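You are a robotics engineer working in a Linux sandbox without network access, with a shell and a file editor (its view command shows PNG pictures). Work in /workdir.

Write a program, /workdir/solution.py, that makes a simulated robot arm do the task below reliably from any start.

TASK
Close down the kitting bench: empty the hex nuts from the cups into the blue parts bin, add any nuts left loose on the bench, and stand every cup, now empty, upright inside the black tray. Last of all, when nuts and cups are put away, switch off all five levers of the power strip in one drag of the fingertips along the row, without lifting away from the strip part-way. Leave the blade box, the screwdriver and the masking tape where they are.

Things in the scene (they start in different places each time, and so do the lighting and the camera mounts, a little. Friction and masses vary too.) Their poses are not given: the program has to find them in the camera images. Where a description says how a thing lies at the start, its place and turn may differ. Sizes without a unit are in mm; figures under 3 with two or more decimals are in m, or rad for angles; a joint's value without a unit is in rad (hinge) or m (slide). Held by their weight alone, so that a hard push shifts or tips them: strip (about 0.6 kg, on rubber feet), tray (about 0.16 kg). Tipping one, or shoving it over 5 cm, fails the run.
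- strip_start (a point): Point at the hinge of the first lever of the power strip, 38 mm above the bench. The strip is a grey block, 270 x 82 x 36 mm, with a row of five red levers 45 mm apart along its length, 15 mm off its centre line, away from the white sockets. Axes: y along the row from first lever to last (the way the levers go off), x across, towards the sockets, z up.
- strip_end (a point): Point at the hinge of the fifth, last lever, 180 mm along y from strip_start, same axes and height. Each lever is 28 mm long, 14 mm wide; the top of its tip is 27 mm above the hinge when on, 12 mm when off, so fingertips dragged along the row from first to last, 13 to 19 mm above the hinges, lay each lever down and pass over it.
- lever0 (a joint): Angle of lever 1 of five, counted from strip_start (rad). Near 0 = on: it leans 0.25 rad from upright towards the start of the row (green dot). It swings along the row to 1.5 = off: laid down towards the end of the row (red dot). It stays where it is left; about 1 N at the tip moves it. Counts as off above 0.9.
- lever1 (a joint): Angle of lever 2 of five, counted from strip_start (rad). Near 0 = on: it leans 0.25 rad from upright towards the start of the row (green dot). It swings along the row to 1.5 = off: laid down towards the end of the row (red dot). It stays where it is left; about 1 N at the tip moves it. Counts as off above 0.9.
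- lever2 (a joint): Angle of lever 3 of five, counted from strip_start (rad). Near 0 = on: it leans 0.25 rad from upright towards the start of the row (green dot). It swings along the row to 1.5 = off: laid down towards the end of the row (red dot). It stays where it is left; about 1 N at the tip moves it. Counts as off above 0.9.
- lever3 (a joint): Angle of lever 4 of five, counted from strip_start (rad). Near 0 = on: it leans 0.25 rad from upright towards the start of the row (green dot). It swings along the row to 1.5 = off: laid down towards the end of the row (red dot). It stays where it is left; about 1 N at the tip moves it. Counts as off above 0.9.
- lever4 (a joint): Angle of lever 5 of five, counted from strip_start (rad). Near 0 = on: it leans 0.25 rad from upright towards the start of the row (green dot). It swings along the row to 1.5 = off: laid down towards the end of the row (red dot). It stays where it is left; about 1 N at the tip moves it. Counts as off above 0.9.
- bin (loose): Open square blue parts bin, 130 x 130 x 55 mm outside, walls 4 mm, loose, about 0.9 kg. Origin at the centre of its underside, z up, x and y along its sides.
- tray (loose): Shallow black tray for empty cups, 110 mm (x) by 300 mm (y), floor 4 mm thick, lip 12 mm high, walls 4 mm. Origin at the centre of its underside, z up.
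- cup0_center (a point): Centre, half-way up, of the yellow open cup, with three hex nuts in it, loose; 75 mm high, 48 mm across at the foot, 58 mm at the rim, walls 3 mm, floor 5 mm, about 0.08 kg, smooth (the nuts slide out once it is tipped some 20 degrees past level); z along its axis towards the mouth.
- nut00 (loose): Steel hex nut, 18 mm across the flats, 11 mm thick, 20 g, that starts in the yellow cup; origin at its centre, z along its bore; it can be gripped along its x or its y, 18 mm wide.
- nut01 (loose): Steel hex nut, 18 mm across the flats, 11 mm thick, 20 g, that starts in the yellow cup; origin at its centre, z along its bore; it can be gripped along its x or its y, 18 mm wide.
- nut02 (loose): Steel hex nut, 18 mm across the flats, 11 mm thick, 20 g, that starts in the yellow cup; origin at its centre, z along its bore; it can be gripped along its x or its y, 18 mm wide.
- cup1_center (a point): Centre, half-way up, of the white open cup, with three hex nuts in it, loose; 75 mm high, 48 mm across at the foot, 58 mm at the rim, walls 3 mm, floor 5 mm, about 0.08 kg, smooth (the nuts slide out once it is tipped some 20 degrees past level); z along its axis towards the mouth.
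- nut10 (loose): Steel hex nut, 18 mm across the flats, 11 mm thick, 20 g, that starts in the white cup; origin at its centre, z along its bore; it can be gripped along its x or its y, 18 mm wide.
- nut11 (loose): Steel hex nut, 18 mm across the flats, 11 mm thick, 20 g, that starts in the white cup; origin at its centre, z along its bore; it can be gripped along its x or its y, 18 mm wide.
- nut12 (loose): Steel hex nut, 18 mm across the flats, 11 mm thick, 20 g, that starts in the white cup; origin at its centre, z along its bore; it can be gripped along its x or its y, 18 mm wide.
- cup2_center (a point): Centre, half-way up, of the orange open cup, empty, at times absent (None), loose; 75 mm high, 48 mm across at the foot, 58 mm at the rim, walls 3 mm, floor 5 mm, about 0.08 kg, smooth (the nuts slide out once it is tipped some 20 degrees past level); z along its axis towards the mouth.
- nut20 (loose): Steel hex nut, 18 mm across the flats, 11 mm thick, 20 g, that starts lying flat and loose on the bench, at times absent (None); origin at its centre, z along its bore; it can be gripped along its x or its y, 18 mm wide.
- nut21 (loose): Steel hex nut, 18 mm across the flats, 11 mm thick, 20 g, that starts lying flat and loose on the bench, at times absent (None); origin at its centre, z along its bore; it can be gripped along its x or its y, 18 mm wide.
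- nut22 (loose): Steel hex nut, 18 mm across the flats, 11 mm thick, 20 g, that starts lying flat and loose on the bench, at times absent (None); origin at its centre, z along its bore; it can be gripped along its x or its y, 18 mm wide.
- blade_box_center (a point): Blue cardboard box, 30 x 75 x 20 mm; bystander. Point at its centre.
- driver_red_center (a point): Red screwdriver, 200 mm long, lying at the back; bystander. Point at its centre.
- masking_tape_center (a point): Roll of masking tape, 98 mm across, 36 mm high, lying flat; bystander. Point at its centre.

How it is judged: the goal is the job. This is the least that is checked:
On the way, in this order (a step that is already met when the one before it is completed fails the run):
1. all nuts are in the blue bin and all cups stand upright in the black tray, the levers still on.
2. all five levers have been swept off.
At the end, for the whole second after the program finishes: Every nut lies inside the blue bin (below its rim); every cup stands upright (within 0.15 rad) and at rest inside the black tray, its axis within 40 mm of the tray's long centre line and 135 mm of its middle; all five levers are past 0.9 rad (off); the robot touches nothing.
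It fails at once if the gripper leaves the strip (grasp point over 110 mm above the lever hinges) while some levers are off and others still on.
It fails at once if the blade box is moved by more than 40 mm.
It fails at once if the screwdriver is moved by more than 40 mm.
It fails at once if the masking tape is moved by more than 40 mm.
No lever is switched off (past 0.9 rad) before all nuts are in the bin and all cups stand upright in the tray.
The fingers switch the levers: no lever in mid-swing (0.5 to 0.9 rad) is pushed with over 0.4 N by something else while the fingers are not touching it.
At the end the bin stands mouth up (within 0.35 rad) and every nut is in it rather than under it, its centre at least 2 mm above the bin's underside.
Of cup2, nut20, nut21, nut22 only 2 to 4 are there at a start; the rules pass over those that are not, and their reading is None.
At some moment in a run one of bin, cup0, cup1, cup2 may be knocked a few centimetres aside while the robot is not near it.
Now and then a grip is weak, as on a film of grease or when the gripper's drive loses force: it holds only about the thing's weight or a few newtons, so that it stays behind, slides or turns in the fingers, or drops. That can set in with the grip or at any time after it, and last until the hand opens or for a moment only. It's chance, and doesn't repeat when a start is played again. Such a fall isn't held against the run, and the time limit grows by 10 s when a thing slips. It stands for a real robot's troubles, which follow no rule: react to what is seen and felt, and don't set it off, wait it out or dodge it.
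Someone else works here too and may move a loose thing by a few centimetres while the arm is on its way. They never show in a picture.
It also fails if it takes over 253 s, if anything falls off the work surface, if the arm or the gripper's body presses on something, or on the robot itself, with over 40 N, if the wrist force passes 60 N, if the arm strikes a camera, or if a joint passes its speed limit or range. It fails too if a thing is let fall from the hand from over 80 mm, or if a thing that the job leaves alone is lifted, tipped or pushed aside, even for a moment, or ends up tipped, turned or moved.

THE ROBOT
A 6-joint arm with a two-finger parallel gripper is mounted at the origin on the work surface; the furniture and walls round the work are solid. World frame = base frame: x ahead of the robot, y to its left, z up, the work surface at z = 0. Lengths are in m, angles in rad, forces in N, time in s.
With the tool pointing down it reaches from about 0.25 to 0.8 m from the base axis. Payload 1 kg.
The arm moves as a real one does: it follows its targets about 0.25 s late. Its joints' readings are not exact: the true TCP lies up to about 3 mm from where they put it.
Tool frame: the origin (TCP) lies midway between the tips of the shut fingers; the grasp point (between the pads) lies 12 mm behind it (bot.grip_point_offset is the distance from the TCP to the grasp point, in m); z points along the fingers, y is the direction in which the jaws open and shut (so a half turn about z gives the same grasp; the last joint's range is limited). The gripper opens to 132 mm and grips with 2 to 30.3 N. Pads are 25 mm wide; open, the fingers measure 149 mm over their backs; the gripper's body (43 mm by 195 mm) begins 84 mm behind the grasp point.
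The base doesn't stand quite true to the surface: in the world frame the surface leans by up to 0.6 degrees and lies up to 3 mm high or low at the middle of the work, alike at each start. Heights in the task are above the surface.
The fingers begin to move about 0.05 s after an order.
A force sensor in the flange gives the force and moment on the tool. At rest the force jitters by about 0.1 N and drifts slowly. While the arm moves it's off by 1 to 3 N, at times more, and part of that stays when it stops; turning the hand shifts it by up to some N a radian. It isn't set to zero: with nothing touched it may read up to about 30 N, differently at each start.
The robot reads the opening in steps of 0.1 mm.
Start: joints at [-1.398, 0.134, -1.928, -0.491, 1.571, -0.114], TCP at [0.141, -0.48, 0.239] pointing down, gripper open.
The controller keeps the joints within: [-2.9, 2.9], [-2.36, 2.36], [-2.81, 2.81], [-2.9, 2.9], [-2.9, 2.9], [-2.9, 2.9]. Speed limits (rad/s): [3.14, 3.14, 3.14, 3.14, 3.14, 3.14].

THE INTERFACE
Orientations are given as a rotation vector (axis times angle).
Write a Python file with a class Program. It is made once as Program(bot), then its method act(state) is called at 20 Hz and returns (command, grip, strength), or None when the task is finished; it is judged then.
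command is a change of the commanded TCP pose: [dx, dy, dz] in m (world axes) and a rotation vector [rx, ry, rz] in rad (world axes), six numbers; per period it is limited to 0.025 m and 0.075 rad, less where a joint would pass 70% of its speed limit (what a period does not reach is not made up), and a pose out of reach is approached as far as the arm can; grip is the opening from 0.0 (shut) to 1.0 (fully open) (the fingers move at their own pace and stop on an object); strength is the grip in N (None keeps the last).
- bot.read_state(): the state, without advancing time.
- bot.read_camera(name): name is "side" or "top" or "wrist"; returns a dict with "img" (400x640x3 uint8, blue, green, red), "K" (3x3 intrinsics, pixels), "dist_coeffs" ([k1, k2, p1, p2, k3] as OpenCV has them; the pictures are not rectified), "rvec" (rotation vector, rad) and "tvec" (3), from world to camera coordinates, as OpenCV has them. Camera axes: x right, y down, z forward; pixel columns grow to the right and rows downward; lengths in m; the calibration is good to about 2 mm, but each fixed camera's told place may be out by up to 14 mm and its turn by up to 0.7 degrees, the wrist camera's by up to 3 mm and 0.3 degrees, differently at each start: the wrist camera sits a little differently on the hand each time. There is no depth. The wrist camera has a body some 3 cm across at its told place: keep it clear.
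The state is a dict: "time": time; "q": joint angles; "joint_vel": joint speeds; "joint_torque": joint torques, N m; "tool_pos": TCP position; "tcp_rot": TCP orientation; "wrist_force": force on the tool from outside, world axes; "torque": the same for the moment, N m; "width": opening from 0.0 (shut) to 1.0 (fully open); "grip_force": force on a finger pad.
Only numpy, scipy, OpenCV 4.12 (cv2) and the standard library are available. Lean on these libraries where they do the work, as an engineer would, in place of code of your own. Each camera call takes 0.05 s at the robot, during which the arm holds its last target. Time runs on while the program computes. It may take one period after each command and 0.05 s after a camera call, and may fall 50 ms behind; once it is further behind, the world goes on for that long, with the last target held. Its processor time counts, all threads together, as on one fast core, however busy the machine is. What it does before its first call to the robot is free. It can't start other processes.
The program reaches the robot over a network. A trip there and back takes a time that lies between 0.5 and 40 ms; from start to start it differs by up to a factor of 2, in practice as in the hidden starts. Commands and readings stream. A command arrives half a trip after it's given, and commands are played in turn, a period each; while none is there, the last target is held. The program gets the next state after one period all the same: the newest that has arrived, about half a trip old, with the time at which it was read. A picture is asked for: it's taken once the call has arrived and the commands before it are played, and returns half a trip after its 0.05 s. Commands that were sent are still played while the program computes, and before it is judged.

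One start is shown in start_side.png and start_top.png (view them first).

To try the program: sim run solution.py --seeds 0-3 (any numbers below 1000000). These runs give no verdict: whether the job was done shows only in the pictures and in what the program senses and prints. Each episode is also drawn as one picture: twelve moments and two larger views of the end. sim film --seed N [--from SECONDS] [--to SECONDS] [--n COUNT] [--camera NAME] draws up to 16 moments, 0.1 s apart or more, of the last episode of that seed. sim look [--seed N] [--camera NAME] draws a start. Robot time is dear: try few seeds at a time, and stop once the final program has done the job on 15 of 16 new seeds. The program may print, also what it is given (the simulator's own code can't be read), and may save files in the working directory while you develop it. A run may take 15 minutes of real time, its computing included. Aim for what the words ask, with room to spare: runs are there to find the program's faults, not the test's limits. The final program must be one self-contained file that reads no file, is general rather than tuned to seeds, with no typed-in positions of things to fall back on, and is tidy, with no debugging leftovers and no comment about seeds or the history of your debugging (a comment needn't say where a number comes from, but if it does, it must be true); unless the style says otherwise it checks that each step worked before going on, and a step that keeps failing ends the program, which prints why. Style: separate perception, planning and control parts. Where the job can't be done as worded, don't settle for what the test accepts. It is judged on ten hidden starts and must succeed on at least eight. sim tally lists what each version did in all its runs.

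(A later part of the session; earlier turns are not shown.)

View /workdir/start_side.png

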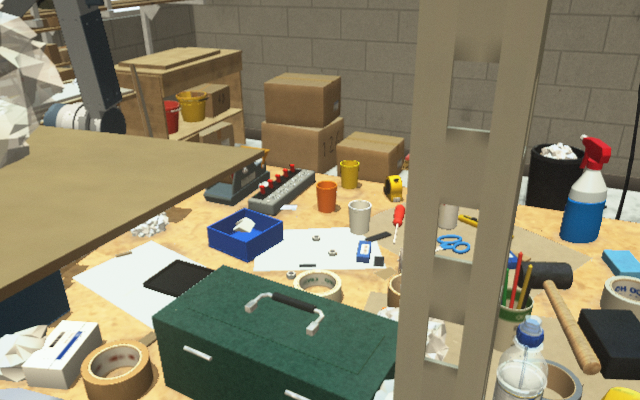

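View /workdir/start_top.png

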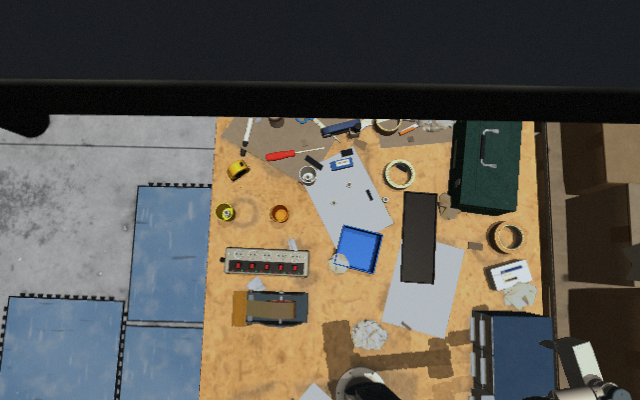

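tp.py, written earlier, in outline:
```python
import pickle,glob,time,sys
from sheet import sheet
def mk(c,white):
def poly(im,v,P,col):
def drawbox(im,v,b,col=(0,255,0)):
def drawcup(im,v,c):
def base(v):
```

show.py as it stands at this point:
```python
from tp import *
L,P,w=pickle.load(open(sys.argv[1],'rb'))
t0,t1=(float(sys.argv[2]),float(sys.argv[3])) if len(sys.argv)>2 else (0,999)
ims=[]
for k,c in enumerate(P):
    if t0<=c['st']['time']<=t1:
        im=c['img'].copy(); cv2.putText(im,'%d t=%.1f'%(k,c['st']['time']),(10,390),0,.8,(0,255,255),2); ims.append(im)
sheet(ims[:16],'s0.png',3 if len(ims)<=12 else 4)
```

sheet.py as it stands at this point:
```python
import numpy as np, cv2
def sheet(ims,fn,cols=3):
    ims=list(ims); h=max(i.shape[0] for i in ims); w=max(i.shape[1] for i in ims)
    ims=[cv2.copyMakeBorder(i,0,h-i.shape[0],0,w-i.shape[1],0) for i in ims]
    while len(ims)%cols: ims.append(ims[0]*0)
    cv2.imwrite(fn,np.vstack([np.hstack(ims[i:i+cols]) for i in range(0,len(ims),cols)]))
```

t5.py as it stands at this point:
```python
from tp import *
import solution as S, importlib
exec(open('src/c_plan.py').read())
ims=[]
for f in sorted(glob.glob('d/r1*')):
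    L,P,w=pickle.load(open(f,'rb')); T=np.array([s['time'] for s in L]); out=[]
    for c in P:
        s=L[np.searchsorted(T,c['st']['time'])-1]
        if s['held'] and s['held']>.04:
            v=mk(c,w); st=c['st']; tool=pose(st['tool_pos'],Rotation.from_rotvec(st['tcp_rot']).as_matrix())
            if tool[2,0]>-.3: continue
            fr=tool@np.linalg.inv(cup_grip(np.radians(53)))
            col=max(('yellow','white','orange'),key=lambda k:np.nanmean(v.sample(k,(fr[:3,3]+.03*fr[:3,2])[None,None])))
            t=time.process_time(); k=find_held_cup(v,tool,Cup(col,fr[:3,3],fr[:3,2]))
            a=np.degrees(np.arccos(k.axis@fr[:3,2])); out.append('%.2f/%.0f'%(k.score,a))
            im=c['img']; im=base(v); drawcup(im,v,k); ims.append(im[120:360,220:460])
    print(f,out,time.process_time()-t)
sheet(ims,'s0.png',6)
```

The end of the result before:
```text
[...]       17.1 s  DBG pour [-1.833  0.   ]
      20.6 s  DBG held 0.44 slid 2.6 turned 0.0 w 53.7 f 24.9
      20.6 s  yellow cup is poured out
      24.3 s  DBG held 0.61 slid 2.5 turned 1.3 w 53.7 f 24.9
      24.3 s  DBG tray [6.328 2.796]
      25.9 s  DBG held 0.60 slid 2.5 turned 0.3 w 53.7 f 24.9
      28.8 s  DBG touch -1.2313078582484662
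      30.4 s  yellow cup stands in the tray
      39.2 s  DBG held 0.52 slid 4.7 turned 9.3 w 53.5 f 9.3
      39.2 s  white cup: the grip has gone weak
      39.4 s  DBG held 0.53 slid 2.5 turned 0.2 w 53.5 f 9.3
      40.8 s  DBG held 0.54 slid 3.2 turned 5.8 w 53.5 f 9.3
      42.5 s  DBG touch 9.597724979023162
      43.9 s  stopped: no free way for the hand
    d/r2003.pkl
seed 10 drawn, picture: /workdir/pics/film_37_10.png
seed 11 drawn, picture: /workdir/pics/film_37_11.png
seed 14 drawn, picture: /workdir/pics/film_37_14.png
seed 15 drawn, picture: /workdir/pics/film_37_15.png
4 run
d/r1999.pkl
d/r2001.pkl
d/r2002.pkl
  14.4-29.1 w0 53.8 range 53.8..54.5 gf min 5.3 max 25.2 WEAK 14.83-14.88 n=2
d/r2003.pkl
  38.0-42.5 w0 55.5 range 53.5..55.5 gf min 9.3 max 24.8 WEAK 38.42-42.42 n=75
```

```bash
cd /workdir; cat > t6.py <<'E'
from tp import *
exec(open('src/c_plan.py').read())
def cups(f,t0,t1):
    L,P,w=pickle.load(open(f,'rb')); last=None
    for s in L:
        if t0<s['time']<t1:
            r={k:(np.round(v[0]*1e3).tolist(),round(v[1][2],2),round(v[2],2)) for k,v in s['cups'].items()}
            if r!=last: print('%.1f'%s['time'],r)
            last=r
    print(L[-1]['target'],L[-1]['q'])
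cups('d/r2001.pkl',50,61); cups('d/r2002.pkl',50,78); cups('d/r2003.pkl',30,50)
E
python3 t6.py; python3 show.py d/r2002.pkl 52 57; cp s0.png s1.png;  python3 show.py d/r2003.pkl 30 50; python3 -c "
from sheet import *
a,b=cv2.imread('s1.png'),cv2.imread('s0.png');cv2.imwrite('s0.png',np.vstack([a,b]))"
```

View /workdir/s0.png

```text
50.0 {'yellow': ([640.0, -89.0, 129.0], np.float64(1.0), np.float64(0.54)), 'white': ([491.0, -71.0, 41.0], np.float64(1.0), 0.56), 'orange': ([682.0, 173.0, 38.0], np.float64(1.0), 0.59)}
50.2 {'yellow': ([642.0, -91.0, 41.0], np.float64(1.0), 0.0), 'white': ([491.0, -71.0, 41.0], np.float64(1.0), 0.56), 'orange': ([682.0, 173.0, 38.0], np.float64(1.0), 0.59)}
51.5 {'yellow': ([641.0, -89.0, 41.0], np.float64(1.0), 0.58), 'white': ([491.0, -71.0, 41.0], np.float64(1.0), 0.56), 'orange': ([682.0, 173.0, 38.0], np.float64(1.0), 0.59)}
53.7 {'yellow': ([639.0, -77.0, 41.0], np.float64(1.0), 0.48), 'white': ([497.0, -62.0, 41.0], np.float64(1.0), 0.4), 'orange': ([683.0, 176.0, 38.0], np.float64(1.0), 0.51)}
54.3 {'yellow': ([639.0, -77.0, 41.0], np.float64(1.0), 0.48), 'white': ([497.0, -62.0, 41.0], np.float64(1.0), 0.4), 'orange': ([683.0, 176.0, 38.0], np.float64(1.0), 0.52)}
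58.0 {'yellow': ([639.0, -77.0, 41.0], np.float64(1.0), 0.48), 'white': ([497.0, -62.0, 41.0], np.float64(1.0), 0.4), 'orange': ([682.0, 173.0, 121.0], np.float64(1.0), np.float64(0.55))}
59.6 {'yellow': ([640.0, -89.0, 41.0], np.float64(1.0), 0.6), 'white': ([495.0, -71.0, 41.0], np.float64(1.0), 0.53), 'orange': ([543.0, 36.0, 140.0], np.float64(0.95), np.float64(0.44))}
59.9 {'yellow': ([640.0, -89.0, 41.0], np.float64(1.0), 0.6), 'white': ([495.0, -71.0, 41.0], np.float64(1.0), 0.53), 'orange': ([542.0, 35.0, 141.0], np.float64(0.95), np.float64(0.44))}
[[ 0.144 -0.966  0.215  0.603]
 [-0.54  -0.259 -0.801  0.135]
 [ 0.83  -0.    -0.558  0.18 ]
 [ 0.     0.     0.     1.   ]] [ 0.415  0.655 -1.585 -0.445  0.608  1.842]
50.0 {'yellow': ([523.0, -179.0, 128.0], np.float64(1.0), np.float64(0.59)), 'white': ([328.0, -160.0, 41.0], np.float64(1.0), 0.47), 'orange': ([537.0, 388.0, 38.0], np.float64(1.0), 0.43)}
50.7 {'yellow': ([524.0, -180.0, 41.0], np.float64(1.0), 0.0), 'white': ([328.0, -160.0, 41.0], np.float64(1.0), 0.47), 'orange': ([537.0, 388.0, 38.0], np.float64(1.0), 0.43)}
52.0 {'yellow': ([525.0, -178.0, 41.0], np.float64(1.0), 0.58), 'white': ([328.0, -160.0, 41.0], np.float64(1.0), 0.47), 'orange': ([537.0, 388.0, 38.0], np.float64(1.0), 0.43)}
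55.0 {'yellow': ([525.0, -178.0, 41.0], np.float64(1.0), 0.58), 'white': ([328.0, -160.0, 41.0], np.float64(1.0), 0.47), 'orange': ([503.0, 415.0, 38.0], np.float64(1.0), 0.57)}
64.5 {'yellow': ([523.0, -181.0, 40.0], np.float64(1.0), 0.45), 'white': ([323.0, -160.0, 40.0], np.float64(1.0), 0.39), 'orange': ([506.0, 417.0, 40.0], np.float64(1.0), 0.45)}
67.6 {'yellow': ([523.0, -181.0, 40.0], np.float64(1.0), 0.45), 'white': ([323.0, -160.0, 40.0], np.float64(1.0), 0.39), 'orange': ([503.0, 415.0, 38.0], np.float64(1.0), 0.57)}
77.0 {'yellow': ([523.0, -181.0, 40.0], np.float64(1.0), 0.45), 'white': ([323.0, -160.0, 40.0], np.float64(1.0), 0.39), 'orange': ([506.0, 417.0, 40.0], np.float64(1.0), 0.45)}
[[ 1.   -0.    0.    0.44]
 [ 0.   -1.   -0.   -0.15]
 [ 0.    0.   -1.    0.28]
 [ 0.    0.    0.    1.  ]] [-0.452 -0.013 -1.947 -0.365  1.571 -0.452]
30.0 {'yellow': ([430.0, -201.0, 41.0], np.float64(1.0), 0.0), 'white': ([632.0, 207.0, 38.0], np.float64(1.0), 0.46), 'orange': ([643.0, 328.0, 38.0], np.float64(1.0), 0.45)}
30.4 {'yellow': ([432.0, -201.0, 41.0], np.float64(1.0), 0.62), 'white': ([632.0, 207.0, 38.0], np.float64(1.0), 0.46), 'orange': ([643.0, 328.0, 38.0], np.float64(1.0), 0.45)}
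33.1 {'yellow': ([433.0, -179.0, 41.0], np.float64(1.0), 0.52), 'white': ([652.0, 194.0, 38.0], np.float64(1.0), 0.49), 'orange': ([643.0, 328.0, 38.0], np.float64(1.0), 0.45)}
35.4 {'yellow': ([433.0, -179.0, 41.0], np.float64(1.0), 0.52), 'white': ([653.0, 192.0, 38.0], np.float64(1.0), 0.52), 'orange': ([643.0, 328.0, 38.0], np.float64(1.0), 0.45)}
39.2 {'yellow': ([433.0, -179.0, 41.0], np.float64(1.0), 0.52), 'white': ([655.0, 189.0, 129.0], np.float64(0.99), np.float64(0.52)), 'orange': ([643.0, 328.0, 38.0], np.float64(1.0), 0.45)}
39.4 {'yellow': ([437.0, -187.0, 41.0], np.float64(1.0), 0.54), 'white': ([655.0, 189.0, 130.0], np.float64(0.99), np.float64(0.53)), 'orange': ([643.0, 328.0, 38.0], np.float64(1.0), 0.45)}
40.8 {'yellow': ([437.0, -187.0, 41.0], np.float64(1.0), 0.54), 'white': ([564.0, 210.0, 128.0], np.float64(0.99), np.float64(0.54)), 'orange': ([643.0, 328.0, 38.0], np.float64(1.0), 0.45)}
42.7 {'yellow': ([437.0, -187.0, 41.0], np.float64(1.0), 0.54), 'white': ([560.0, 210.0, 38.0], np.float64(1.0), 0.0), 'orange': ([643.0, 328.0, 38.0], np.float64(1.0), 0.45)}
[[-0.108 -0.966 -0.235  0.579]
 [-0.402  0.259 -0.878  0.28 ]
 [ 0.909 -0.    -0.416  0.088]
 [ 0.     0.     0.     1.   ]] [ 0.565  1.484 -0.003  1.093  0.905  2.773]
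```

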